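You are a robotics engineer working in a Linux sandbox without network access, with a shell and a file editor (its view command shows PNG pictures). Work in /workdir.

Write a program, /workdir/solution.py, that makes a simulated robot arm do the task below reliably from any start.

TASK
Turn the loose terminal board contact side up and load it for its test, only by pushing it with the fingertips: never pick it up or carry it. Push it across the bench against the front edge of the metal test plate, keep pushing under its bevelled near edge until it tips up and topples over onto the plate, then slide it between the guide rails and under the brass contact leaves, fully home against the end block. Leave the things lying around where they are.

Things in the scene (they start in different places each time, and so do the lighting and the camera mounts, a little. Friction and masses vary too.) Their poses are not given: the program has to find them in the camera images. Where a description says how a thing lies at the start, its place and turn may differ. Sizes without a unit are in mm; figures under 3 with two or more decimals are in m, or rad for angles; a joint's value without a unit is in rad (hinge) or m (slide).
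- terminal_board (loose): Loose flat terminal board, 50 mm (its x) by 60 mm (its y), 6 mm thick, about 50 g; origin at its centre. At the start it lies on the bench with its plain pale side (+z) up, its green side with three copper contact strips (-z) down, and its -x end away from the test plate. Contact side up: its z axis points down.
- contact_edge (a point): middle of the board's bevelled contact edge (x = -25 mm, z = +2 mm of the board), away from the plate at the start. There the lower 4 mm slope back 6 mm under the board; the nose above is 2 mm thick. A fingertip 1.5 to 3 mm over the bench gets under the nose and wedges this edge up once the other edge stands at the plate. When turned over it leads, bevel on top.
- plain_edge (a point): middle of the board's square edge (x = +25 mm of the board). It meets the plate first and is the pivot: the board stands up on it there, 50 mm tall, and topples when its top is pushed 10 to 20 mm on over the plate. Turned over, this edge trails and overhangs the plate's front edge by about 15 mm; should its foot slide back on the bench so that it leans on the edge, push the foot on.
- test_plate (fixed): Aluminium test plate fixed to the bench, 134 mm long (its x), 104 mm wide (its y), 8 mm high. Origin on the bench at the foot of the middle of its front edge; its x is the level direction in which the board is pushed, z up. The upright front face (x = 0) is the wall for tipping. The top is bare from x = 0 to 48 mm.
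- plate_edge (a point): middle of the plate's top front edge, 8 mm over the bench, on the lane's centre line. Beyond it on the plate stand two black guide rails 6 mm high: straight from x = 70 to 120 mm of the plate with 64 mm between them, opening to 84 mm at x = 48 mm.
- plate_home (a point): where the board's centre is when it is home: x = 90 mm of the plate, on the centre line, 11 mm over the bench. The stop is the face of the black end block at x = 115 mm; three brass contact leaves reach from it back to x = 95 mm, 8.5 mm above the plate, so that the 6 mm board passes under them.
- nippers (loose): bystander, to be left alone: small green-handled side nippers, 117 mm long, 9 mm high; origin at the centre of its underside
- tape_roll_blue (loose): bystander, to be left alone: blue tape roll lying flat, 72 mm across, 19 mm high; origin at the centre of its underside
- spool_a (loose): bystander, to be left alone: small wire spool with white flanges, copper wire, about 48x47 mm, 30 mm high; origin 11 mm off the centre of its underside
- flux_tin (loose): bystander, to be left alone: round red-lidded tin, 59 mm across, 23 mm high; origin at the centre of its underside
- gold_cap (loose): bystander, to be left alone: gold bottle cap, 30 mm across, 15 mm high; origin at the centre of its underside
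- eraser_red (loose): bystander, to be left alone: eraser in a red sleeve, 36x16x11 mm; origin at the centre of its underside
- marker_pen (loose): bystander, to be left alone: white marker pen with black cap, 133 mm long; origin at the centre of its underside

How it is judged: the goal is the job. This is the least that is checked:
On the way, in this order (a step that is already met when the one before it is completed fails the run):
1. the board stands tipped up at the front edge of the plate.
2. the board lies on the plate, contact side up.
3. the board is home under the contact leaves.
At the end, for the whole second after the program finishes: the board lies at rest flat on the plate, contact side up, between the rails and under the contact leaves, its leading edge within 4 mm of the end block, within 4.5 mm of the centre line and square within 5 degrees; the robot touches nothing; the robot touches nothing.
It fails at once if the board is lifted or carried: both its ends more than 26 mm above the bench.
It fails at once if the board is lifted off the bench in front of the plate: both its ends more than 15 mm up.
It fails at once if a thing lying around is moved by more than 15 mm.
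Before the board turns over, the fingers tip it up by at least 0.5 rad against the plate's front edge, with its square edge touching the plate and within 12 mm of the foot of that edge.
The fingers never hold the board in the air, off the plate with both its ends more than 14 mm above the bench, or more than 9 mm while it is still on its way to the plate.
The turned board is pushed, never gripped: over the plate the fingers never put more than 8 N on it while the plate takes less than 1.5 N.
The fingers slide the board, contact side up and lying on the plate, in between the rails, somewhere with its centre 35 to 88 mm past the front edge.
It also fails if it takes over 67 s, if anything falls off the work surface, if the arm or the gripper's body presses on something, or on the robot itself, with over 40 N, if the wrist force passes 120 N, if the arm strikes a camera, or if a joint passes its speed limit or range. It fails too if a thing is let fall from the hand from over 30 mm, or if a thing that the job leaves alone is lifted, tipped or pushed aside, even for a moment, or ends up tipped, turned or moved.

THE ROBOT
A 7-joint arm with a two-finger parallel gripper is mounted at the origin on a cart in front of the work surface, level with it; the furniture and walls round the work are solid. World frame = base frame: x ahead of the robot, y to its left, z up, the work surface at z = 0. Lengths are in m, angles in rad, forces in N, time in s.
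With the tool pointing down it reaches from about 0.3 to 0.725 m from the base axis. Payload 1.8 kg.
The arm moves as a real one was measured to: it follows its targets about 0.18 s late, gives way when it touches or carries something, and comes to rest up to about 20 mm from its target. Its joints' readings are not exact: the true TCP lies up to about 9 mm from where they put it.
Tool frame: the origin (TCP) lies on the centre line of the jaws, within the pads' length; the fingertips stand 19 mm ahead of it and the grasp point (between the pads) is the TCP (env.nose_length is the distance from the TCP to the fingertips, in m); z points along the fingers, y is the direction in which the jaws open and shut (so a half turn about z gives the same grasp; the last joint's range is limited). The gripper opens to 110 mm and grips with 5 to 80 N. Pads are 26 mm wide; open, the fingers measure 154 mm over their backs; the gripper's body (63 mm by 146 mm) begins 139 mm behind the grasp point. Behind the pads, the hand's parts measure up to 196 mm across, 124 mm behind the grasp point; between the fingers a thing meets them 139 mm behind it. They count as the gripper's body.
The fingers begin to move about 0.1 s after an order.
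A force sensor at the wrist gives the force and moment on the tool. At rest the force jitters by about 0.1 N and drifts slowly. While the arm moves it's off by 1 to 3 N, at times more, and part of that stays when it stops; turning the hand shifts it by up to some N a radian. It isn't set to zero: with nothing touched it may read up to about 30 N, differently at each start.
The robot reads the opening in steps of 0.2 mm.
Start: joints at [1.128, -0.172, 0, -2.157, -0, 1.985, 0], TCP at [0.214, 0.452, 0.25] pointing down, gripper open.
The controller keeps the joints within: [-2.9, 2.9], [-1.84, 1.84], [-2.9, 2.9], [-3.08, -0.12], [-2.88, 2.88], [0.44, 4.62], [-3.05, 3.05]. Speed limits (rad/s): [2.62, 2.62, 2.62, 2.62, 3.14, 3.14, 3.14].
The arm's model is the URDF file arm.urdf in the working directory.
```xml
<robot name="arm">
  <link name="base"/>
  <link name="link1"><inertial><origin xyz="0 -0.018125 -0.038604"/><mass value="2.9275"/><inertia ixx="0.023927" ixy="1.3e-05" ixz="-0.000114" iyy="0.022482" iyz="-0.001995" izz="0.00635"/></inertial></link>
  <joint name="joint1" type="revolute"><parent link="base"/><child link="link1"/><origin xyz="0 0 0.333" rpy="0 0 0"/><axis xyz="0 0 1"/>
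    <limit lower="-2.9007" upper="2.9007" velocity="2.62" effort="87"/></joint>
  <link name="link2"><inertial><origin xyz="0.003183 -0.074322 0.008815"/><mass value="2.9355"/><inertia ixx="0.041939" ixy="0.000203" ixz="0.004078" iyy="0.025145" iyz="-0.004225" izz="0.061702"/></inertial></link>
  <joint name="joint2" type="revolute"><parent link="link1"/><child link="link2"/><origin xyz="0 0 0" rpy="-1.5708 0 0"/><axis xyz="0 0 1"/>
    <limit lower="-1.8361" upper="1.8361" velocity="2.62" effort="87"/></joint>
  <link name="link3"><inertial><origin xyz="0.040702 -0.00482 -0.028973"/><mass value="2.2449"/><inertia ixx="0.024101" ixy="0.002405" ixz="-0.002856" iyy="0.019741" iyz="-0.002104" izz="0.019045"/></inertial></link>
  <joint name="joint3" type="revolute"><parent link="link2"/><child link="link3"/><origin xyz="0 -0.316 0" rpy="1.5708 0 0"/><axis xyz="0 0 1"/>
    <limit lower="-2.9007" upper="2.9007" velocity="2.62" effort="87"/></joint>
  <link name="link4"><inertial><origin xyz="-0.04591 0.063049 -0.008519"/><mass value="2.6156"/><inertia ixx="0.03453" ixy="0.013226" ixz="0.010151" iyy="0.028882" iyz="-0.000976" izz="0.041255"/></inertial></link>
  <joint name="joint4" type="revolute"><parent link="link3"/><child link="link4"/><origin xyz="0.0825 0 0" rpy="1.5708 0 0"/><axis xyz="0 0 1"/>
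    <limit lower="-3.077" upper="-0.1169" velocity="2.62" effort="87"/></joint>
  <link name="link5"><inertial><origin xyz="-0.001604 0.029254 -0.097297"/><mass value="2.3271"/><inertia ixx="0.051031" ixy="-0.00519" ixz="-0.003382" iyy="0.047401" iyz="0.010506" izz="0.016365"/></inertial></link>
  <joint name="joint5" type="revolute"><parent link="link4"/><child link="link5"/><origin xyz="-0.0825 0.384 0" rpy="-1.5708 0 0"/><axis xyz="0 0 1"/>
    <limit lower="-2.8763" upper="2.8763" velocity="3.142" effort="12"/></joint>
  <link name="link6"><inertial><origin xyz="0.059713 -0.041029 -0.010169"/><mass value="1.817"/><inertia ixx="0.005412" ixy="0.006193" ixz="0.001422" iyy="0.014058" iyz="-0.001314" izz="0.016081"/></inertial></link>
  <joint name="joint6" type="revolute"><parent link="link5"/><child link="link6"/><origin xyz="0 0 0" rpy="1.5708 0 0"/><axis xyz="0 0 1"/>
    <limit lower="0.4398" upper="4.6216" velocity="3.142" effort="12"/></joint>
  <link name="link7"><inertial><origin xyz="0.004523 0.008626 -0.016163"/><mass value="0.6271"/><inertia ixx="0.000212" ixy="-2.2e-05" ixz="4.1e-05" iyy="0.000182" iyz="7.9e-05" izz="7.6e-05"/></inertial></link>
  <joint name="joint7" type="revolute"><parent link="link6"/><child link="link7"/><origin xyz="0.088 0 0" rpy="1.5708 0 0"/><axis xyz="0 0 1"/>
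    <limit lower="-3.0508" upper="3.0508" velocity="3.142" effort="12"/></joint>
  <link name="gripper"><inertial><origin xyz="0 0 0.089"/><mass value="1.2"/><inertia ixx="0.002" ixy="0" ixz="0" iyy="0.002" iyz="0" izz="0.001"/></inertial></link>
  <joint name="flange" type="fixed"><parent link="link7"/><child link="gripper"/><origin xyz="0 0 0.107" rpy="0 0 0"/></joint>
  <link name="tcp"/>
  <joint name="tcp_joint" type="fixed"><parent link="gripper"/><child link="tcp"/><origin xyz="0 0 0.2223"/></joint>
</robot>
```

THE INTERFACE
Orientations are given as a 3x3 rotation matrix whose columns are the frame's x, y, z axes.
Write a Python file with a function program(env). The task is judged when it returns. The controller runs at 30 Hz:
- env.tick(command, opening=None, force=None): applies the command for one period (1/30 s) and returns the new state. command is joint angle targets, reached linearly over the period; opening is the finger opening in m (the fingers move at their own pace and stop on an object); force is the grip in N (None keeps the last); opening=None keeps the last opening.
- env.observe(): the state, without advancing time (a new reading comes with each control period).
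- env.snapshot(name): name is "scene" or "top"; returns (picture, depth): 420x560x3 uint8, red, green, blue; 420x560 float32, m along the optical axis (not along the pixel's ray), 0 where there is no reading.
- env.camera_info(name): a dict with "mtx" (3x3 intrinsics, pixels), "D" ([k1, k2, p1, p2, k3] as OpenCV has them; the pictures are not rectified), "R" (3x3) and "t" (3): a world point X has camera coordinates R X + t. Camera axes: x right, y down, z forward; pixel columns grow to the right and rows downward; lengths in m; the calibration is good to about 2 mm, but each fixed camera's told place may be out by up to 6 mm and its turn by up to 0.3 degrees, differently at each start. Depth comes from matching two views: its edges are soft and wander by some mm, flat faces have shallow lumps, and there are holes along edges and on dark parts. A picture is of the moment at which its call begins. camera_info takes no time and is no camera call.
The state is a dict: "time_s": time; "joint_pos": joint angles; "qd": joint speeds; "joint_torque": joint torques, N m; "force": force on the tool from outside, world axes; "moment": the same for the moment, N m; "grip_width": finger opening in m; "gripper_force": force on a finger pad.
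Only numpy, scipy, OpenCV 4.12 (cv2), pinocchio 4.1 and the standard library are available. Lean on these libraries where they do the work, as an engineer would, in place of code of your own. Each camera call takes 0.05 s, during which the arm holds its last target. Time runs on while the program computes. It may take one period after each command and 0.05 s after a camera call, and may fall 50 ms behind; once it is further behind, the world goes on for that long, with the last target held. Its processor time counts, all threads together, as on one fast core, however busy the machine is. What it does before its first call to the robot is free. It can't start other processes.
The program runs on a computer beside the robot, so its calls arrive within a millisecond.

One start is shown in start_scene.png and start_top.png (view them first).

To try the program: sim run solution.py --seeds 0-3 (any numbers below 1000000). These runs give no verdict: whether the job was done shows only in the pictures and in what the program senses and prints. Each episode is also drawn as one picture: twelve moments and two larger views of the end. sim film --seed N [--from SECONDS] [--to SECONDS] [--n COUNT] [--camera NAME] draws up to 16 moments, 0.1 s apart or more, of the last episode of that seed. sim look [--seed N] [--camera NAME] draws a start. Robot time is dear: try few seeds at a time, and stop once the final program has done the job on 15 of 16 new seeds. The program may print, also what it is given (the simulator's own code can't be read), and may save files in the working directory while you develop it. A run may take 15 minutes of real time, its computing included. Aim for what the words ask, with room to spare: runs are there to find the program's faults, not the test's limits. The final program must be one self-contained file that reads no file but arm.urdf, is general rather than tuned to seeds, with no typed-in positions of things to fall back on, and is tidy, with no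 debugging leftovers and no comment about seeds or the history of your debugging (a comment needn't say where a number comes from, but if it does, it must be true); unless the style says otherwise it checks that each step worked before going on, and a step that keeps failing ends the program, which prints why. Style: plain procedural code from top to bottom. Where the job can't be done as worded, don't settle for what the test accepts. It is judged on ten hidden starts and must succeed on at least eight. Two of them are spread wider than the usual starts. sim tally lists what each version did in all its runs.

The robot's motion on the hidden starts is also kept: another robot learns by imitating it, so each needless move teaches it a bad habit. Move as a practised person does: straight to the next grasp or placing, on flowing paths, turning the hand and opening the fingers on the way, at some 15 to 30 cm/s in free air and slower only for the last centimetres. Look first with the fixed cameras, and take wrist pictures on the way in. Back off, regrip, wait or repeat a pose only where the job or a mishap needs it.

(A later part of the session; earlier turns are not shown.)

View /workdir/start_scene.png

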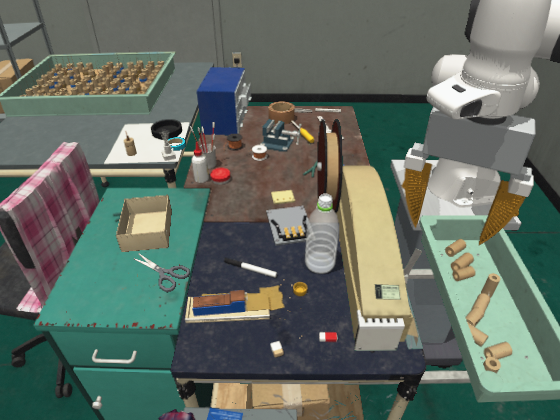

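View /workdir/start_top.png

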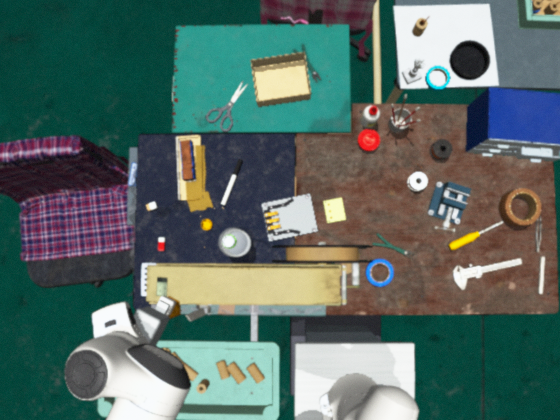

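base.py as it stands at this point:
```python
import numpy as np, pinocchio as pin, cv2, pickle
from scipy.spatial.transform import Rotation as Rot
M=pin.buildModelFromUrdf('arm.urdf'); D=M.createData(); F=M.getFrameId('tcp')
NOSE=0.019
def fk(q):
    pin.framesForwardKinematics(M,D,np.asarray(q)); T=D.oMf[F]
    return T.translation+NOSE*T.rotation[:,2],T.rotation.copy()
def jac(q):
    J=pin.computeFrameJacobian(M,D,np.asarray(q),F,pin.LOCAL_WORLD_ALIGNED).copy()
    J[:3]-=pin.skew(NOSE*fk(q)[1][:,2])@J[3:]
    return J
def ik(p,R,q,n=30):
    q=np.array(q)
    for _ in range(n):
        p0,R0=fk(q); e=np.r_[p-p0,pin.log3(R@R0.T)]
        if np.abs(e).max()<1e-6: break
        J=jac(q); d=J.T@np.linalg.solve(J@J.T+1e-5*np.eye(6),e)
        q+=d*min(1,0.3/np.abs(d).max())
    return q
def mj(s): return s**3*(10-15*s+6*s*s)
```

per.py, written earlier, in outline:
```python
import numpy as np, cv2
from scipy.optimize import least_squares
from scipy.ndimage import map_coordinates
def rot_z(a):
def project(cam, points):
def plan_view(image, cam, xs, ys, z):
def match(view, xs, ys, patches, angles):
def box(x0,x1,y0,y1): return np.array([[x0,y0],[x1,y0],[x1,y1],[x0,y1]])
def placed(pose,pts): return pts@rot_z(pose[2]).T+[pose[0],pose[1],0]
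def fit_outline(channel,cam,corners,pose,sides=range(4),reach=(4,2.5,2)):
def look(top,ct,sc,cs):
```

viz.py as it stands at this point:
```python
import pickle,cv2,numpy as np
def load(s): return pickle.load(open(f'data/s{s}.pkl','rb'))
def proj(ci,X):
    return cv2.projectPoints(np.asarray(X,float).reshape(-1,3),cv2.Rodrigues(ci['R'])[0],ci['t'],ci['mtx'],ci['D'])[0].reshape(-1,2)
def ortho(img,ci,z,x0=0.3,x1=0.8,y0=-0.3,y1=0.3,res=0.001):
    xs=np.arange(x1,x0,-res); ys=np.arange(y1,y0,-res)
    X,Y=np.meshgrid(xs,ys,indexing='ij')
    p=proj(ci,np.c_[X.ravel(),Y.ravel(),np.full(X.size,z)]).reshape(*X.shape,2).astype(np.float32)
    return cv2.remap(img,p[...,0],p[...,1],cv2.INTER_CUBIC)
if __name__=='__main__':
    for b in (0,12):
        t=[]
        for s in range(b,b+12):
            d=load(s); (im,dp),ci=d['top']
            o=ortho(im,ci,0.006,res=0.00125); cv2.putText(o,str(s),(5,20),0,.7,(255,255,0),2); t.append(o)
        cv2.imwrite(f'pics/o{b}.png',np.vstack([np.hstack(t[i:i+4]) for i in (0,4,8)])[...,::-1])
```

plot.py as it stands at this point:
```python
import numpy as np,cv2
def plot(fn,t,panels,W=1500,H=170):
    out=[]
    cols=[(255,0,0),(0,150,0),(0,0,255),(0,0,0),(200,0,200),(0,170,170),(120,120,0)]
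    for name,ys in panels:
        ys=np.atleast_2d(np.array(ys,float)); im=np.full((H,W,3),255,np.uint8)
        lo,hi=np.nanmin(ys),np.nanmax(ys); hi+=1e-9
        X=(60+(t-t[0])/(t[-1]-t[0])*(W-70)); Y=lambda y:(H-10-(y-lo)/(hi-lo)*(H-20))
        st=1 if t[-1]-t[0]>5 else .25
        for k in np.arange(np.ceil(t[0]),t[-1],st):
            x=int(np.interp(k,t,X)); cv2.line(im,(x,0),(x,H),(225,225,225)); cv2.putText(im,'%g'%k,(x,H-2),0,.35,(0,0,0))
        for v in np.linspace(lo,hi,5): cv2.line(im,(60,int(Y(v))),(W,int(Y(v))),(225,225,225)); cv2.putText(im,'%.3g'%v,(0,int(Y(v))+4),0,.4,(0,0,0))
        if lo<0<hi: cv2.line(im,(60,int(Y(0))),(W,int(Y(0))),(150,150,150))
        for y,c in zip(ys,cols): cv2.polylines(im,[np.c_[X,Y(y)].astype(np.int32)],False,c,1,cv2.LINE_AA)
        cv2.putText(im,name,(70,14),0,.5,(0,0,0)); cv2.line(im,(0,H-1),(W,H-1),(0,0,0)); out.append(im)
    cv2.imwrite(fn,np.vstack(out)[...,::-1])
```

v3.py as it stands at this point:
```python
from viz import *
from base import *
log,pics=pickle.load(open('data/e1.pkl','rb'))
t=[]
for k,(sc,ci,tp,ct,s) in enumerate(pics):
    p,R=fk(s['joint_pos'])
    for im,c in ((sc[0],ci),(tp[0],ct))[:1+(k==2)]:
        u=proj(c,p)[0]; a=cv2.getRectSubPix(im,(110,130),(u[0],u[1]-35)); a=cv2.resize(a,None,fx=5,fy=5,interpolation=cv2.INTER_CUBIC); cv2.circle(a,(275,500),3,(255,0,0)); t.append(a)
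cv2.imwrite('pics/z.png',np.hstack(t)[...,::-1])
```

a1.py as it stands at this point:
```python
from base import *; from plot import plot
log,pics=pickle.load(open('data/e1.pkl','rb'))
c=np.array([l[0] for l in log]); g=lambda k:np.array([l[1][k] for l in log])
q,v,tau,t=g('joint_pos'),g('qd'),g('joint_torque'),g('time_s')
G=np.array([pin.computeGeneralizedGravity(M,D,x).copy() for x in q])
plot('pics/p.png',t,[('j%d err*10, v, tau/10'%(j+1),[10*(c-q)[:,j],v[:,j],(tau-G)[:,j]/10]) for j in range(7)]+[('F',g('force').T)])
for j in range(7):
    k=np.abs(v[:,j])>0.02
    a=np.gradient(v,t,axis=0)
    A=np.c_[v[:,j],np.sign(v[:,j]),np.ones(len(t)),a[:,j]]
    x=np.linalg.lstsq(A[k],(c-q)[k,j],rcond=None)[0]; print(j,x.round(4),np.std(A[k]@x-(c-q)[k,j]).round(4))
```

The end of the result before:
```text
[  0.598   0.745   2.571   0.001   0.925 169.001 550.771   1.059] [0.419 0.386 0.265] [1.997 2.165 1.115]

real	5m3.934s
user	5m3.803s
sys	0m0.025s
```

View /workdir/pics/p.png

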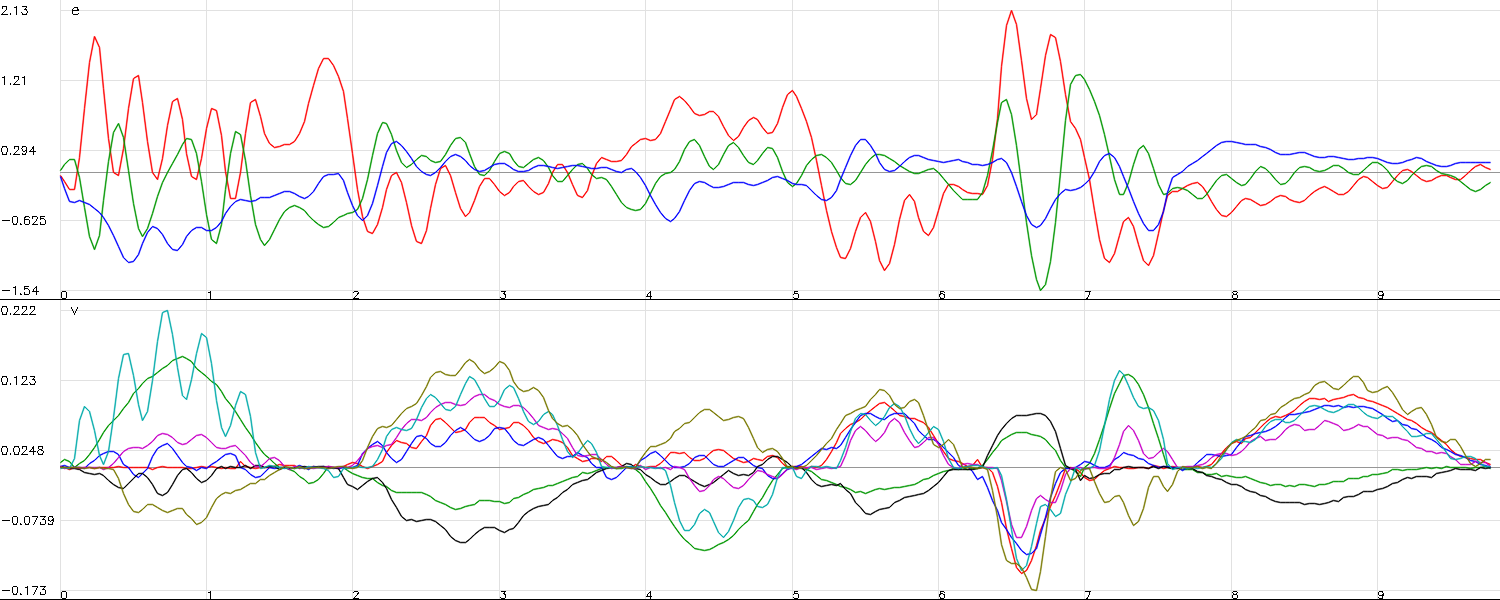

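```bash
cd /workdir; cat > v5.py <<'E'
from base import *; from per import project
log,pics=pickle.load(open('data/e1.pkl','rb'))
sc,ci,_,_,s=pics[0]; p,R=fk(s['joint_pos']); print(s['grip_width'],R)
ys=np.arange(-.09,.07,.0002); zs=np.arange(-.16,.02,.0002); Y,Z=np.meshgrid(ys,zs)
P=p+np.dstack([np.full_like(Y,.013),Y,Z])@R.T
o=cv2.remap(sc[0],project(ci,P).astype(np.float32),None,cv2.INTER_CUBIC)
for k in range(0,900,50): o[k,::3]=255; cv2.putText(o,'%d'%round(-160+k/5),(0,k),0,.4,(255,255,0))
for k in range(0,800,50): o[::3,k]=255; cv2.putText(o,'%d'%round(-90+k/5),(k,12),0,.4,(255,255,0))
cv2.imwrite('pics/z.png',o[...,::-1])
E
python v5.py
```

View /workdir/pics/z.png

```text
0.029988 [[ 0.01498823  0.99974027  0.01716803]
 [ 0.93929047 -0.01996425  0.34254174]
 [ 0.34279552  0.01099167 -0.93934574]]
```

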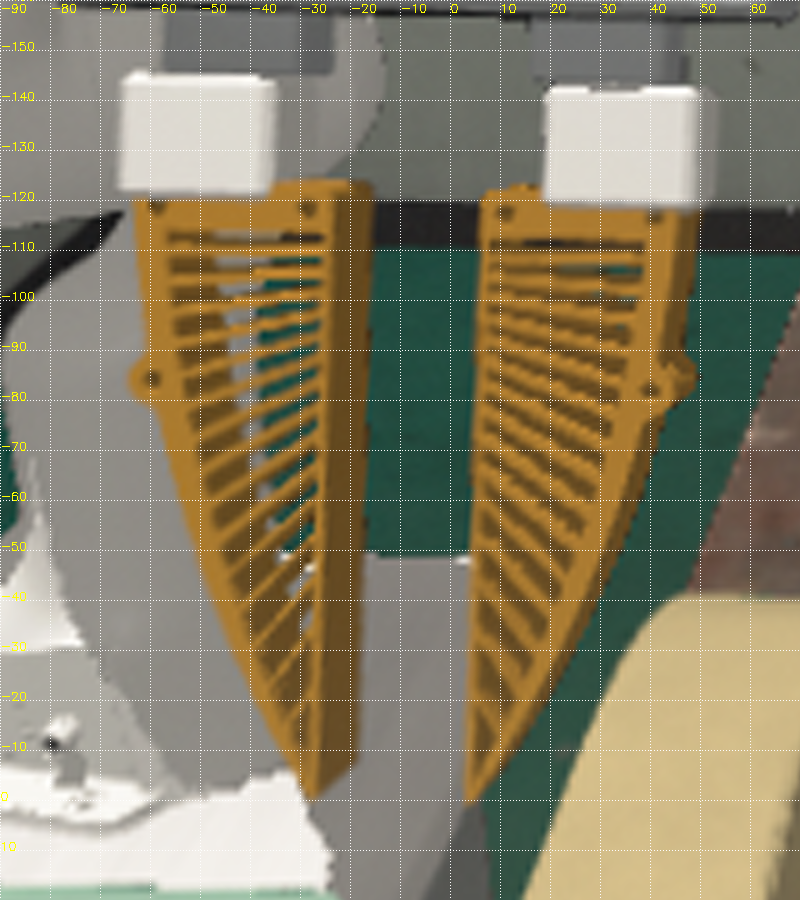

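```bash
cd /workdir; cat > solution.py <<'E'
"""Tip a terminal board over on to its test plate and slide it home, by pushing only.

The jaws stay open along the lane and the hand leans back, so that the rear fingertip reaches
under the board's nose while the front finger rides high above the work.
Positions are in the plate's frame (x along the lane, z up) unless said otherwise.
A flat pose is (x, y, yaw); a finger pose is (x, y, z, yaw, lean) of the rear fingertip's edge.
"""
from types import SimpleNamespace

import cv2
import numpy as np
import pinocchio as pin
from scipy.interpolate import BPoly, CubicSpline
from scipy.ndimage import map_coordinates
from scipy.optimize import least_squares

DT = 1 / 30

# Plate and board.
PLATE_LENGTH, PLATE_WIDTH, PLATE_HEIGHT = 0.134, 0.104, 0.008
BOARD_LENGTH, BOARD_WIDTH, BOARD_HEIGHT = 0.050, 0.060, 0.006
NOSE_HEIGHT = 0.004
HOME_X = 0.090

# Hand.
OPENING, GRIP = 0.110, 80.0
PUSH_TIP = np.array([0, OPENING / 2, 0.019])  # rear fingertip in the tool frame
PAD_WIDTH = 0.026
FINGER_RISE = np.array([0, 0.020, 0.040, 0.060, 0.078, 0.084, 0.090, 0.120])
FINGER_THICKNESS = np.array([0.0015, 0.0125, 0.021, 0.028, 0.033, 0.0395, 0.036, 0.0395])
LEAN = np.radians(22)

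# The arm's own servo (joint and flange springs and dampers) and its friction, fitted to logged moves.
JOINT_SPRING = np.array([40, 30, 50, 25, 35, 25, 10.0])
JOINT_DAMPER = np.array([4, 6, 5, 5, 3, 2, 1.0])
FLANGE_SPRING = np.array([400, 400, 400, 15, 15, 15.0])
FLANGE_DAMPER = np.array([37, 37, 37, 2, 2, 2.0])
FRICTION = np.array([0.8, 1.2, 0.7, 1.0, 0.72, 0.76, 0.46])
TORQUE_BIAS = np.array([0, -1.45, -0.33, 0.69, 0.15, -0.18, 0])
ROTOR_INERTIA = np.array([0.15, 0.3, 0.2, 0.1, 0.08, 0.08, 0.035])

MODEL = pin.buildModelFromUrdf("arm.urdf")
DATA = MODEL.createData()
FLANGE, TCP = MODEL.getFrameId("gripper"), MODEL.getFrameId("tcp")


class StepFailed(Exception):
    """A step of the job did not work."""


# ---------------------------------------------------------------- geometry

def rot_z(angle):
    return pin.rpy.rpyToMatrix(0, 0, angle)


def hand_rotation(yaw, lean):
    """Tool axes for jaws along the heading `yaw`, with the fingertips leading by `lean`."""
    s, c = np.sin(lean), np.cos(lean)
    return rot_z(yaw) @ np.array([[0, -c, s], [-1, 0, 0], [0, -s, -c]])


def rectangle(x0, x1, half_width, z=0.0):
    return np.array([[x0, -half_width, z], [x1, -half_width, z], [x1, half_width, z], [x0, half_width, z]])


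def placed(pose, points):
    return points @ rot_z(pose[2]).T + [pose[0], pose[1], 0]


def ease(s):
    s = np.clip(s, 0, 1)
    return s**3 * (10 - 15 * s + 6 * s * s)


# ---------------------------------------------------------------- vision

def project(cam, points):
    p = np.asarray(points) @ cam["R"].T + cam["t"]
    n = p[..., :2] / p[..., 2:]
    r2 = (n**2).sum(-1, keepdims=True)
    k1, k2, _, _, k3 = cam["D"]
    return n * (1 + r2 * (k1 + r2 * (k2 + r2 * k3))) * np.diag(cam["mtx"])[:2] + cam["mtx"][:2, 2]


def seen_from(cam, pose):
    """The same camera, for points given in the frame of a flat pose."""
    return dict(cam, R=cam["R"] @ rot_z(pose[2]), t=cam["t"] + cam["R"] @ [pose[0], pose[1], 0])


def point_cloud(depth, cam):
    rows, cols = np.nonzero(depth)
    rays = cv2.undistortPoints(np.c_[cols, rows].astype(np.float32)[:, None], cam["mtx"], cam["D"])[:, 0]
    return (np.c_[rays, np.ones(len(rays))] * depth[rows, cols, None] - cam["t"]) @ cam["R"]


def match_pattern(channel, cam, xs, ys, z, patches, yaws):
    """Best flat pose and score of a pattern of (polygon, shade) patches in the plane at height z."""
    grid = np.dstack([*np.meshgrid(xs, ys), np.full((len(ys), len(xs)), z)])
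    view = cv2.remap(channel, project(cam, grid).astype(np.float32), None, cv2.INTER_LINEAR)
    cell = xs[1] - xs[0]
    half = int(np.linalg.norm(patches[0][0], axis=1).max() / cell) + 2
    best_score, best_pose = -1, None
    for yaw in yaws:
        pattern = np.zeros((2 * half + 1, 2 * half + 1), np.uint8)
        for polygon, shade in patches:
            corners = placed((0, 0, yaw), polygon)[:, :2] / cell + half
            cv2.fillPoly(pattern, [np.int32(16 * corners)], shade, cv2.LINE_AA, 4)
        pattern = cv2.GaussianBlur(pattern.astype(np.float32), (0, 0), 0.8)
        _, score, _, (i, j) = cv2.minMaxLoc(cv2.matchTemplate(view, pattern, cv2.TM_CCOEFF_NORMED))
        if score > best_score:
            best_score, best_pose = score, np.array([xs[i + half], ys[j + half], yaw])
    return best_pose, best_score


def fit_outline(channel, cam, corners, pose, sides=(0, 1, 2, 3), reach=4):
    """Refine the flat pose of a bright rectangle from its edges, to a fraction of a pixel."""
    s = np.linspace(0.12, 0.88, 16)[:, None]
    along = np.vstack([np.tile(corners[(i + 1) % 4] - corners[i], (len(s), 1)) for i in sides])
    points = np.repeat(corners[list(sides)], len(s), axis=0) + np.tile(s, (len(sides), 1)) * along
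    for span in (reach, 2.5, 2):
        pixels = project(cam, placed(pose, points))
        tangent = project(cam, placed(pose, points + 0.01 * along)) - pixels
        outward = tangent[:, ::-1] * [-1, 1] / np.linalg.norm(tangent, axis=1, keepdims=True)
        steps = np.arange(-span, span + 0.01, 0.1)
        inner, outer = (map_coordinates(channel, (pixels[:, None] + (steps + o)[:, None] * outward[:, None]).T[::-1],
                                        order=1).T for o in (-0.75, 0.75))
        peak = (inner - outer).max(1)
        weight = np.clip(inner - outer - 0.6 * peak[:, None], 0, None) + 1e-9
        edge = weight @ steps / weight.sum(1)
        clear = peak > 0.4 * np.median(peak)

        def misfit(p):  # p[3] is how far blur swells the outline, in pixels
            return (((project(cam, placed(p, points)) - pixels) * outward).sum(1) + p[3] - edge)[clear]

        pose = least_squares(misfit, np.r_[pose, 0], loss="cauchy", f_scale=0.5, x_scale=[1e-3, 1e-3, 0.02, 1]).x[:3]
    return pose


def brightness(image):
    return image.mean(2, dtype=np.float32)


def find_plate(image, cam):
    """World pose of the plate in the top picture."""
    middle = np.array([PLATE_LENGTH / 2, 0, 0])
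    rail = np.array([[48, 42, 0], [70, 32, 0], [120, 32, 0], [120, 38, 0], [70, 38, 0], [48, 48, 0]]) / 1000
    patches = [(rectangle(0, PLATE_LENGTH, PLATE_WIDTH / 2), 255), (rail, 0), (rail * [1, -1, 1], 0),
               (rectangle(0.115, 0.125, 0.036), 0), (rectangle(0.095, 0.120, 0.022), 90)]
    pose, score = match_pattern(image.min(2).astype(np.float32), cam, np.arange(0.2, 0.88, 0.004),
                                np.arange(-0.55, 0.6, 0.004), PLATE_HEIGHT,
                                [(p - middle, shade) for p, shade in patches], np.radians(np.arange(0, 360, 6)))
    if score < 0.7:
        raise StepFailed("the test plate is not in view")
    pose[:2] = placed(pose, -middle)[:2]
    return fit_outline(brightness(image), cam, rectangle(0, PLATE_LENGTH, PLATE_WIDTH / 2, PLATE_HEIGHT), pose)


def find_pale_board(image, cam):
    """Flat pose of the board lying pale side up in front of the plate."""
    yellow = np.clip(image[..., :2].min(2) - 0.6 * image[..., 2], 0, None).astype(np.float32)
    face = rectangle(-BOARD_LENGTH / 2, BOARD_LENGTH / 2, BOARD_WIDTH / 2)
    pose, score = match_pattern(yellow, cam, np.arange(-0.25, 0.03, 0.002), np.arange(-0.12, 0.12, 0.002),
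                                BOARD_HEIGHT, [(face, 255)], np.radians(np.arange(-45, 46, 5)))
    if score < 0.8:
        raise StepFailed("no board lies pale side up in front of the plate")
    return fit_outline(brightness(image), cam, face + [0, 0, BOARD_HEIGHT], pose)


# ---------------------------------------------------------------- motion

def tip_pose(q):
    pin.framesForwardKinematics(MODEL, DATA, q)
    tool = DATA.oMf[TCP]
    return tool.act(PUSH_TIP), tool.rotation.copy()


def tip_jacobian(q):
    jac = pin.computeFrameJacobian(MODEL, DATA, q, TCP, pin.LOCAL_WORLD_ALIGNED).copy()
    jac[:3] -= pin.skew(tip_pose(q)[1] @ PUSH_TIP) @ jac[3:]
    return jac


def solve_joints(position, rotation, q):
    for _ in range(3):
        p, r = tip_pose(q)
        jac = tip_jacobian(q)
        error = np.r_[position - p, pin.log3(rotation @ r.T)]
        q = q + jac.T @ np.linalg.solve(jac @ jac.T + 1e-4 * np.eye(6), error)
    return np.clip(q, MODEL.lowerPositionLimit + 0.06, MODEL.upperPositionLimit - 0.06)


def finger_pose(arm, q=None):
    """The finger pose for joint angles q (by default the measured ones)."""
    p, r = tip_pose(arm.state["joint_pos"] if q is None else q)
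    r = arm.axes.T @ r
    return np.r_[arm.axes.T @ (p - arm.origin), np.arctan2(r[0, 0], -r[1, 0]), np.arctan2(-r[2, 1], -r[2, 2])]


def planned_pose(arm):
    return finger_pose(arm, arm.plan[-1])


def step(arm, pose):
    """One control period towards a finger pose, making up for the servo's softness, lag and friction."""
    plan, q = arm.plan, arm.state["joint_pos"]
    plan.append(solve_joints(arm.origin + arm.axes @ pose[:3], arm.axes @ hand_rotation(*pose[3:]), plan[-1]))
    speed = (plan[-1] - plan[-2]) / DT
    acceleration = np.clip((plan[-1] - 2 * plan[-2] + plan[-3]) / DT**2, -4, 4)
    error = 0.8 * plan[-4] + 0.2 * plan[-5] - q  # a command shows in the readings about three periods later
    speed_error = (plan[-3] - plan[-5]) / (2 * DT) - arm.state["qd"]

    jac = pin.computeFrameJacobian(MODEL, DATA, q, FLANGE, pin.LOCAL_WORLD_ALIGNED)
    spring = np.diag(JOINT_SPRING) + jac.T * FLANGE_SPRING @ jac
    damper = np.diag(JOINT_DAMPER) + jac.T * FLANGE_DAMPER @ jac
    inertia = pin.crba(MODEL, DATA, q) + np.diag(ROTOR_INERTIA)
    tip = tip_jacobian(q)[:3]
    tip_error = tip.T @ tip @ error
    arm.trim = np.clip(arm.trim + DT * (spring @ error + 500 * tip_error), -2.5, 2.5)
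    torque = (inertia @ acceleration + damper @ (speed + 0.5 * speed_error) + TORQUE_BIAS + arm.trim
              + 0.88 * FRICTION * np.tanh((speed + 1.5 * error) / 0.005) + 0.5 * spring @ error + 120 * tip_error)
    arm.state = arm.env.tick(plan[-1] + np.linalg.solve(spring, torque), OPENING, GRIP)
    arm.forces.append(arm.axes.T @ arm.state["force"])


def glide(arm, controls, seconds):
    """Follow the Bezier curve from the planned pose over the control poses, from rest to rest."""
    curve = BPoly(np.vstack([planned_pose(arm), *controls])[:, None], [0, 1])
    for s in np.linspace(0, 1, int(seconds / DT) + 1)[1:]:
        step(arm, curve(ease(s)))


def program(env):
    (top, depth), (scene, _) = env.snapshot("top"), env.snapshot("scene")
    cams = {name: env.camera_info(name) for name in ("top", "scene")}
    plate = find_plate(top, cams["top"])
    plate_s = fit_outline(brightness(scene), cams["scene"], rectangle(0, PLATE_LENGTH, PLATE_WIDTH / 2, PLATE_HEIGHT), plate, (0, 2, 3), 8)
    cams = {"top": seen_from(cams["top"], plate), "scene": seen_from(cams["scene"], plate_s)}
    board = find_pale_board(top, cams["top"])
    mean = (plate + plate_s) / 2
    state = env.observe()
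    arm = SimpleNamespace(env=env, state=state, plan=[state["joint_pos"]] * 5, trim=np.zeros(7), forces=[],
                          origin=np.r_[mean[:2], 0], axes=rot_z(mean[2]))
    env.dbg = dict(arm=arm, cams=cams, board=board)
    start = planned_pose(arm)
    hover = np.r_[placed(board, np.array([-0.033, 0, 0.045])), board[2], LEAN]
    print(start, hover)
    out = arm.axes.T @ [0.25, 0, 0.17]
    glide(arm, [start + np.r_[out, 0, 0], np.r_[hover[:2], 0.36, hover[3:]], hover], 3.2)
    for _ in range(4): step(arm, hover)
    env.snapshot("top"), env.snapshot("scene")
E
cat > dbg.py <<'E'
import pickle, time, os, traceback
_ns={'__name__':'sol'}
exec(compile(open('solution.py').read(),'solution.py','exec'),_ns)
class W:
    def __init__(s,e): s.e=e; s.log=[]; s.pics=[]; s.nose_length=e.nose_length; s.arm=None; s.extra=[]
    def tick(s,c,o=None,f=None):
        r=s.e.tick(c,o,f); a=s.arm
        s.log.append(dict(r,c=c.copy(),plan=a.plan[-1].copy(),origin=a.origin.copy(),axes=a.axes.copy())); return r
    def observe(s): return s.e.observe()
    def camera_info(s,n): return s.e.camera_info(n)
    def snapshot(s,n):
        st=s.e.observe(); r=s.e.snapshot(n); a=s.arm
        s.pics.append(dict(name=n,img=r[0],depth=r[1],cam=s.e.camera_info(n),state=st,origin=a and a.origin.copy(),axes=a and a.axes.copy())); return r
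def program(env):
    w=W(env); st=_ns['step']
    def step(arm,*a,**k): w.arm=arm; return st(arm,*a,**k)
    _ns['step']=step
    import numpy as np; np.set_printoptions(precision=1,suppress=True,linewidth=200)
    def wrap(n):
        f=_ns[n]
        def g(*a,**k):
            t=time.process_time(); r=f(*a,**k)
            fm=lambda x: 1000*x if isinstance(x,np.ndarray) else x
            print('%.2f'%env.observe()['time_s'],n,[str(fm(x)) for x in r] if isinstance(r,tuple) else fm(r),'cpu %.2f'%(time.process_time()-t) if time.process_time()-t>.03 else ''); return r
        _ns[n]=g
    for n in ('find_plate','find_pale_board','find_hand','find_turned_board','plan_landing','touch_bench','push_to_plate','tip_over','slide_home','plan_approach'):
        if n in _ns: wrap(n)
    try: _ns['program'](w)
    except Exception: print(traceback.format_exc())
    pickle.dump((w.log,w.pics),open('data/run_%d.pkl'%int(time.time()*1e6),'wb'))
E
cat > go.sh <<'E'
#!/bin/bash
# usage: go.sh seed...
for s in "$@"; do sim run dbg.py --seeds $s | grep -v '^1 run'; mv data/run_*.pkl data/r$s.pkl; done
E
chmod +x go.sh
cat > pre.py <<'E'
from solution import *
import pickle
from viz import load
class E:
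    def __init__(s,d): s.d=d; s.q=[]
    def snapshot(s,n): return s.d[n][0]
    def camera_info(s,n): return s.d[n][1]
    def observe(s): return s.d['s']
    def tick(s,*a): s.q.append(s.dbg['arm'].plan[-1]); return dict(s.d['s'],joint_pos=s.q[-1])
np.set_printoptions(precision=3,suppress=True,linewidth=200)
e=E(load(9)); program(e)
for q in e.q[::6]:
    p,R=tip_pose(q); print(p,p-.11*R[:,1],q)
print(np.abs(np.diff(e.q,axis=0)).max(0)*30)
E
python pre.py
```

```text
[0.461 0.152 0.23  0.967 0.   ] [-0.092  0.001  0.045  0.174  0.384]
[0.264 0.428 0.23 ] [0.165 0.475 0.23 ] [ 1.128 -0.171 -0.    -2.159 -0.     1.989 -0.   ]
[0.267 0.428 0.231] [0.167 0.475 0.231] [ 1.126 -0.169 -0.003 -2.153 -0.     1.984 -0.004]
[0.279 0.428 0.24 ] [0.179 0.475 0.24 ] [ 1.117 -0.159 -0.015 -2.12  -0.002  1.962 -0.024]
[0.304 0.423 0.256] [0.205 0.471 0.257] [ 1.096 -0.141 -0.042 -2.057 -0.003  1.916 -0.065]
[0.34  0.409 0.28 ] [0.242 0.459 0.281] [ 1.062 -0.122 -0.085 -1.974  0.004  1.851 -0.123]
[0.382 0.377 0.305] [0.287 0.431 0.309] [ 1.011 -0.115 -0.147 -1.898  0.021  1.778 -0.188]
[0.423 0.32  0.323] [0.333 0.383 0.332] [ 0.944 -0.128 -0.228 -1.856  0.049  1.712 -0.253]
[0.457 0.242 0.329] [0.375 0.315 0.344] [ 0.861 -0.158 -0.329 -1.861  0.08   1.67  -0.317]
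[0.48  0.152 0.316] [0.41  0.234 0.338] [ 0.769 -0.183 -0.445 -1.904  0.111  1.663 -0.389]
[0.494 0.064 0.283] [0.436 0.153 0.312] [ 0.68  -0.175 -0.568 -1.961  0.148  1.694 -0.477]
[ 0.5   -0.007  0.235] [0.453 0.086 0.27 ] [ 0.606 -0.118 -0.679 -2.018  0.205  1.757 -0.585]
[ 0.502 -0.055  0.179] [0.462 0.04  0.218] [ 0.552 -0.019 -0.758 -2.068  0.289  1.837 -0.704]
[ 0.502 -0.081  0.126] [0.467 0.015 0.166] [ 0.511  0.093 -0.79  -2.106  0.388  1.914 -0.818]
[ 0.502 -0.091  0.083] [0.468 0.005 0.124] [ 0.48   0.186 -0.785 -2.131  0.473  1.974 -0.903]
[ 0.502 -0.093  0.057] [0.469 0.003 0.098] [ 0.462  0.244 -0.771 -2.144  0.526  2.011 -0.952]
[ 0.502 -0.094  0.046] [0.469 0.003 0.087] [ 0.455  0.266 -0.763 -2.148  0.547  2.027 -0.971]
[ 0.502 -0.094  0.045] [0.469 0.003 0.086] [ 0.454  0.269 -0.762 -2.148  0.55   2.028 -0.973]
[0.467 0.571 0.615 0.425 0.499 0.407 0.607]
```

```bash
cd /workdir; python - <<'E'
s=open('solution.py').read()
s=s.replace("""        jac = tip_jacobian(q)
        error = np.r_""","""        jac = tip_jacobian(q)
        jac[:, 2] = 0  # the elbow stays upright
        error = np.r_""")
s=s.replace("    env.dbg = dict(arm=arm, cams=cams, board=board)\n","")
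open('solution.py','w').write(s)
E
./go.sh 9 14
cat > pl.py <<'E'
import sys,pickle
from solution import *
from plot import plot
log,pics=pickle.load(open(f'data/r{sys.argv[1]}.pkl','rb'))
t0=float(sys.argv[2]) if len(sys.argv)>2 else 0
g=lambda k:np.array([l[k] for l in log]); t=g('time_s')
P=np.array([l['axes'].T@(tip_pose(l['joint_pos'])[0]-l['origin']) for l in log])*1000
W=np.array([tip_pose(l['joint_pos'])[0] for l in log]); Rf=np.array([tip_pose(l['plan'])[0] for l in log])
Rd=np.array([np.interp(np.arange(len(t))-2.2,np.arange(len(t)),Rf[:,j]) for j in range(3)]).T
A=log[-1]['axes']; F=g('force')@A; k=t>=t0; F-=F[k][:10].mean(0)
plot('pics/p.png',t[k],[('x',P[k,0]),('y',P[k,1]),('z',np.minimum(P[k,2],50 if t0 else 500)),('err',((W-Rd)@A*1000)[k].T),('F',F[k].T),('qd',g('qd')[k].T),('c-plan',(g('c')-g('plan'))[k].T)],H=190)
E
python pl.py 9
cat > v6.py <<'E'
import sys,pickle
from solution import *
rows=[]
for s in sys.argv[1:]:
    log,pics=pickle.load(open(f'data/r{s}.pkl','rb')); r=[]
    for p in pics[2:]:
        u=project(p['cam'],p['origin']+[0,0,.03]); a=cv2.getRectSubPix(p['img'],(110,110),(round(u[0])+.5,round(u[1])+.5)); r.append(cv2.resize(a,None,fx=4,fy=4,interpolation=cv2.INTER_CUBIC))
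    rows.append(np.hstack(r))
w=max(r.shape[1] for r in rows)
cv2.imwrite('pics/z.png',np.vstack([np.pad(r,((0,0),(0,w-r.shape[1]),(0,0))) for r in rows])[...,::-1])
E
python v6.py 9 14
```

View /workdir/pics/z.png

View /workdir/pics/p.png

```text
seed 9: ran (4.95 s, 0.12 s of it while the program computed)
  peaks (forces smoothed over 0.04 s; joint_speed as a share of its limit): {'wrist_N': 1.47, 'joint_speed': 0.43}
  printed:
    0.17 find_plate [ 493.    -5.9 1728.9] cpu 0.06
    0.22 find_pale_board [-59.5   6.8 172.3] 
    [0.5 0.2 0.2 1.  0. ] [-0.1  0.   0.   0.2  0.4]
seed 9 drawn, picture: /workdir/pics/film_28_9.png
seed 14: ran (4.88 s, 0.05 s of it while the program computed)
  peaks (forces smoothed over 0.04 s; joint_speed as a share of its limit): {'wrist_N': 1.37, 'joint_speed': 0.33}
  printed:
    0.15 find_plate [ 634.3  141.7 1789.8] cpu 0.06
    0.15 find_pale_board [-63.2   0.6  86.2] 
    [0.4 0.3 0.2 0.9 0. ] [-0.1 -0.   0.   0.1  0.4]
seed 14 drawn, picture: /workdir/pics/film_29_14.png
```

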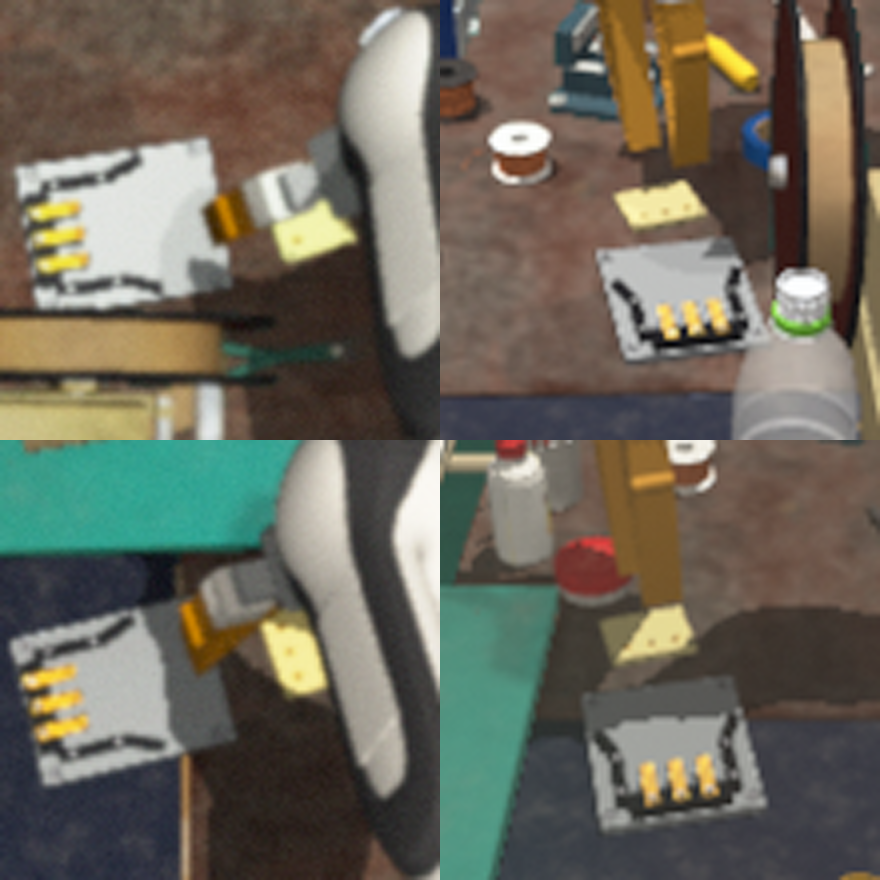

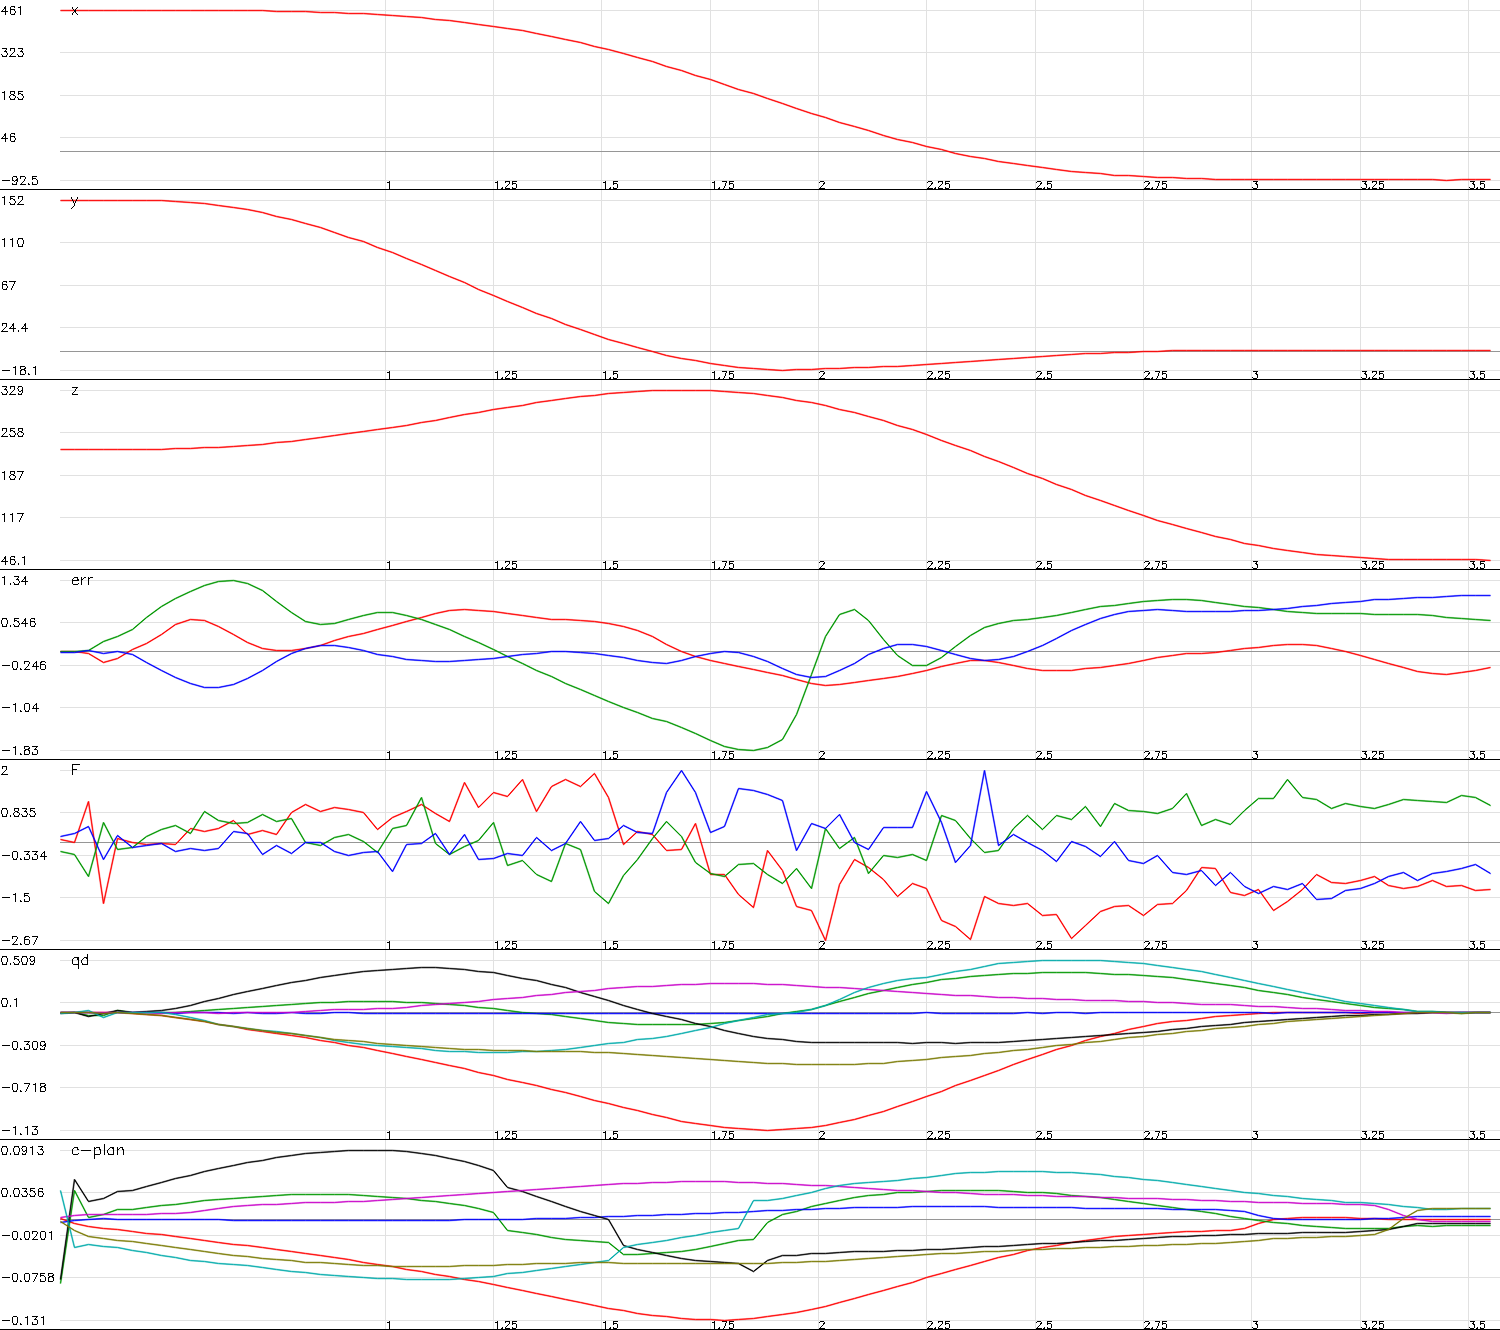

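```bash
cd /workdir; python - <<'E'
s=open('solution.py').read()
s=s.replace('''# ---------------------------------------------------------------- motion
''','''def hand_parts():
    """Corner points, from the rear fingertip in tool axes, of the convex pieces of the fingers and of the rest."""
    def prism(side, across, rises, inner, outer):
        return np.array([[x, side * (OPENING / 2 + y) - OPENING / 2, -rise] for x in (-across / 2, across / 2)
                         for rise, a, b in zip(rises, inner, outer) for y in (a, b)])

    fingers = [prism(side, PAD_WIDTH, FINGER_RISE[i:i + 2], (0, 0), FINGER_THICKNESS[i:i + 2])
               for side in (-1, 1) for i in range(len(FINGER_RISE) - 1)]
    mounts = [prism(side, 0.032, (0.120, 0.158), (0.011, 0.011), (0.043, 0.043)) for side in (-1, 1)]
    body = prism(1, 0.063, (0.158, 0.230), (-0.128, -0.128), (0.018, 0.018))
    return fingers, mounts + [body]


def silhouette(cam, parts, corner, size):
    """Soft mask of convex parts in a picture window of the given top left corner and (width, height)."""
    mask = np.zeros(4 * size[::-1], np.uint8)
    for part in parts:
        pixels = (project(cam, part) - corner) * 4 + 1.5
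        cv2.fillConvexPoly(mask, cv2.convexHull(np.int32(np.round(pixels))), 1)
    return cv2.GaussianBlur(cv2.resize(mask.astype(np.float32), size, interpolation=cv2.INTER_AREA), (0, 0), 0.7)


def find_hand(images, cams, tip, rotation):
    """How far the orange fingers stand from the place the joint readings give them."""
    fingers, rest = ([tip + part @ rotation.T for part in parts] for parts in hand_parts())
    search, rows, shifts = 12, [], []
    for name, cam in cams.items():
        red, green, blue = cv2.split(images[name].astype(np.float32))
        orange = np.clip(np.minimum(green - blue, 1.5 * (red - green)) / (red + 10), 0.1, 0.36)
        pixels = project(cam, np.vstack(fingers))
        corner = np.floor(pixels.min(0)) - 5
        size = np.int32(pixels.max(0) - corner + 6)
        pattern = silhouette(cam, fingers, corner, size) * (1 - silhouette(cam, rest, corner, size))
        window = cv2.getRectSubPix(orange, size + 2 * search, corner + (size - 1) / 2)
        scores = cv2.matchTemplate(window, pattern, cv2.TM_CCOEFF_NORMED)
        _, best, _, (i, j) = cv2.minMaxLoc(scores[1:-1, 1:-1])
        if best < 0.5:
            raise StepFailed(f"the fingers cannot be made out in the {name} picture")
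        for k, (a, b, c) in ((i, scores[j + 1, i:i + 3]), (j, scores[j:j + 3, i + 1])):
            shifts.append(k + 1 - search + 0.5 * (a - c) / (a - 2 * b + c))
        front = np.vstack(fingers[:4]).mean(0)
        rows.append((project(cam, front + 0.001 * np.eye(3)) - project(cam, front)).T / 0.001)
        #DBG
    return np.linalg.lstsq(np.vstack(rows), shifts, rcond=None)[0]


# ---------------------------------------------------------------- motion
''')
open('solution.py','w').write(s)
E
cat > th.py <<'E'
import sys,pickle
src=open('solution.py').read().replace("        front = np.vstack(fingers[:4])","        V.append((window,pattern,shifts[-2:],best));front = np.vstack(fingers[:4])").replace("    return np.linalg.lstsq(np.vstack(rows), shifts, rcond=None)[0]","    print(np.linalg.lstsq(np.vstack(rows), shifts, rcond=None)[1]**.5,V[-1][3],V[-2][3],end=' ');return np.linalg.lstsq(np.vstack(rows), shifts, rcond=None)[0]")
V=[];exec(src)
np.set_printoptions(precision=2,suppress=True)
def setup(pics):
    plate=find_plate(pics[0]['img'],pics[0]['cam'])
    ps=fit_outline(brightness(pics[1]['img']),pics[1]['cam'],rectangle(0, PLATE_LENGTH, PLATE_WIDTH / 2, PLATE_HEIGHT), plate, (0, 2, 3), 8)
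    return {'top':seen_from(pics[0]['cam'],plate),'scene':seen_from(pics[1]['cam'],ps)}
if __name__=='__main__':
  for s in sys.argv[1:]:
    log,pics=pickle.load(open(f'data/r{s}.pkl','rb')); cams=setup(pics)
    p=pics[2]; tip,R=tip_pose(p['state']['joint_pos'])
    print(s,1000*find_hand({q['name']:q['img'] for q in pics[2:4]},cams,p['axes'].T@(tip-p['origin']),p['axes'].T@R))
  T=[]
  for w,pt,sh,_ in V:
    o=cv2.warpAffine(pt,np.array([[1,0,12+sh[0]],[0,1,12+sh[1]]],float),w.shape[::-1]); w=(w-.1)/.26
    a=cv2.resize(np.uint8(np.clip(np.dstack([o,o*.5+w*.5,w]),0,1)*255),None,fx=4,fy=4,interpolation=0)[:400,:400]; T.append(np.pad(a,((0,400-a.shape[0]),(0,400-a.shape[1]),(0,0))))
  while len(T)%4: T.append(T[0]*0)
  cv2.imwrite('pics/z.png',np.vstack([np.hstack(T[i:i+4]) for i in range(0,len(T),4)]))
E
sed -i '/#DBG/d' solution.py; python th.py 9 14
cat > ob.py <<'E'
from solution import *; from viz import load
T=[]
for s in (14,2,13,12,6,9,17,3):
    d=load(s); (im,dp),c=d['top']; pl=find_plate(im,c); c=seen_from(c,pl); b=find_pale_board(im,c); cb=seen_from(c,b)
    P=point_cloud(dp,cb); P=P[(np.abs(P[:,0]+.03)<.1)&(np.abs(P[:,1])<.1)]
    xs=np.arange(-.13,.07,.0005); ys=np.arange(-.1,.1,.0005)
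    grid=np.dstack([*np.meshgrid(xs,ys),np.full((len(ys),len(xs)),.02)]); o=cv2.remap(im,project(cb,grid).astype(np.float32),None,1)
    print(s,np.percentile(P[:,2],[10,30,50]).round(4)); z0=np.percentile(P[:,2],30)
    for p in P:
        h=p[2]-z0
        if h>.005: cv2.circle(o,(int((p[0]+.13)*2000),int((p[1]+.1)*2000)),1,(0,0,0) if h<.009 else (0,0,255) if h<.014 else (0,255,255) if h<.02 else (255,255,255),-1)
    cv2.rectangle(o,(210-16-56,200-26),(210-16,226),(0,255,0)); T.append(o[:400,:400])
cv2.imwrite('pics/o.png',np.vstack([np.hstack(T[:4]),np.hstack(T[4:])])[...,::-1])
E
python ob.py
```

View /workdir/pics/z.png

View /workdir/pics/o.png

```text
[0.63] 0.9478533864021301 0.91048663854599 9 [ 9.38 -3.1  -0.36]
[0.8] 0.9772856831550598 0.7844235301017761 14 [12.95 -0.87  0.77]
14 [-0.0003  0.0028  0.0049]
2 [-0.0104 -0.0074 -0.0052]
13 [-0.003  -0.0005  0.0015]
12 [-0.0047 -0.0016  0.0005]
6 [0.0013 0.0041 0.006 ]
9 [-0.0065 -0.0036 -0.0014]
17 [-0.0049 -0.002   0.0001]
3 [-0.0074 -0.0045 -0.0025]
```

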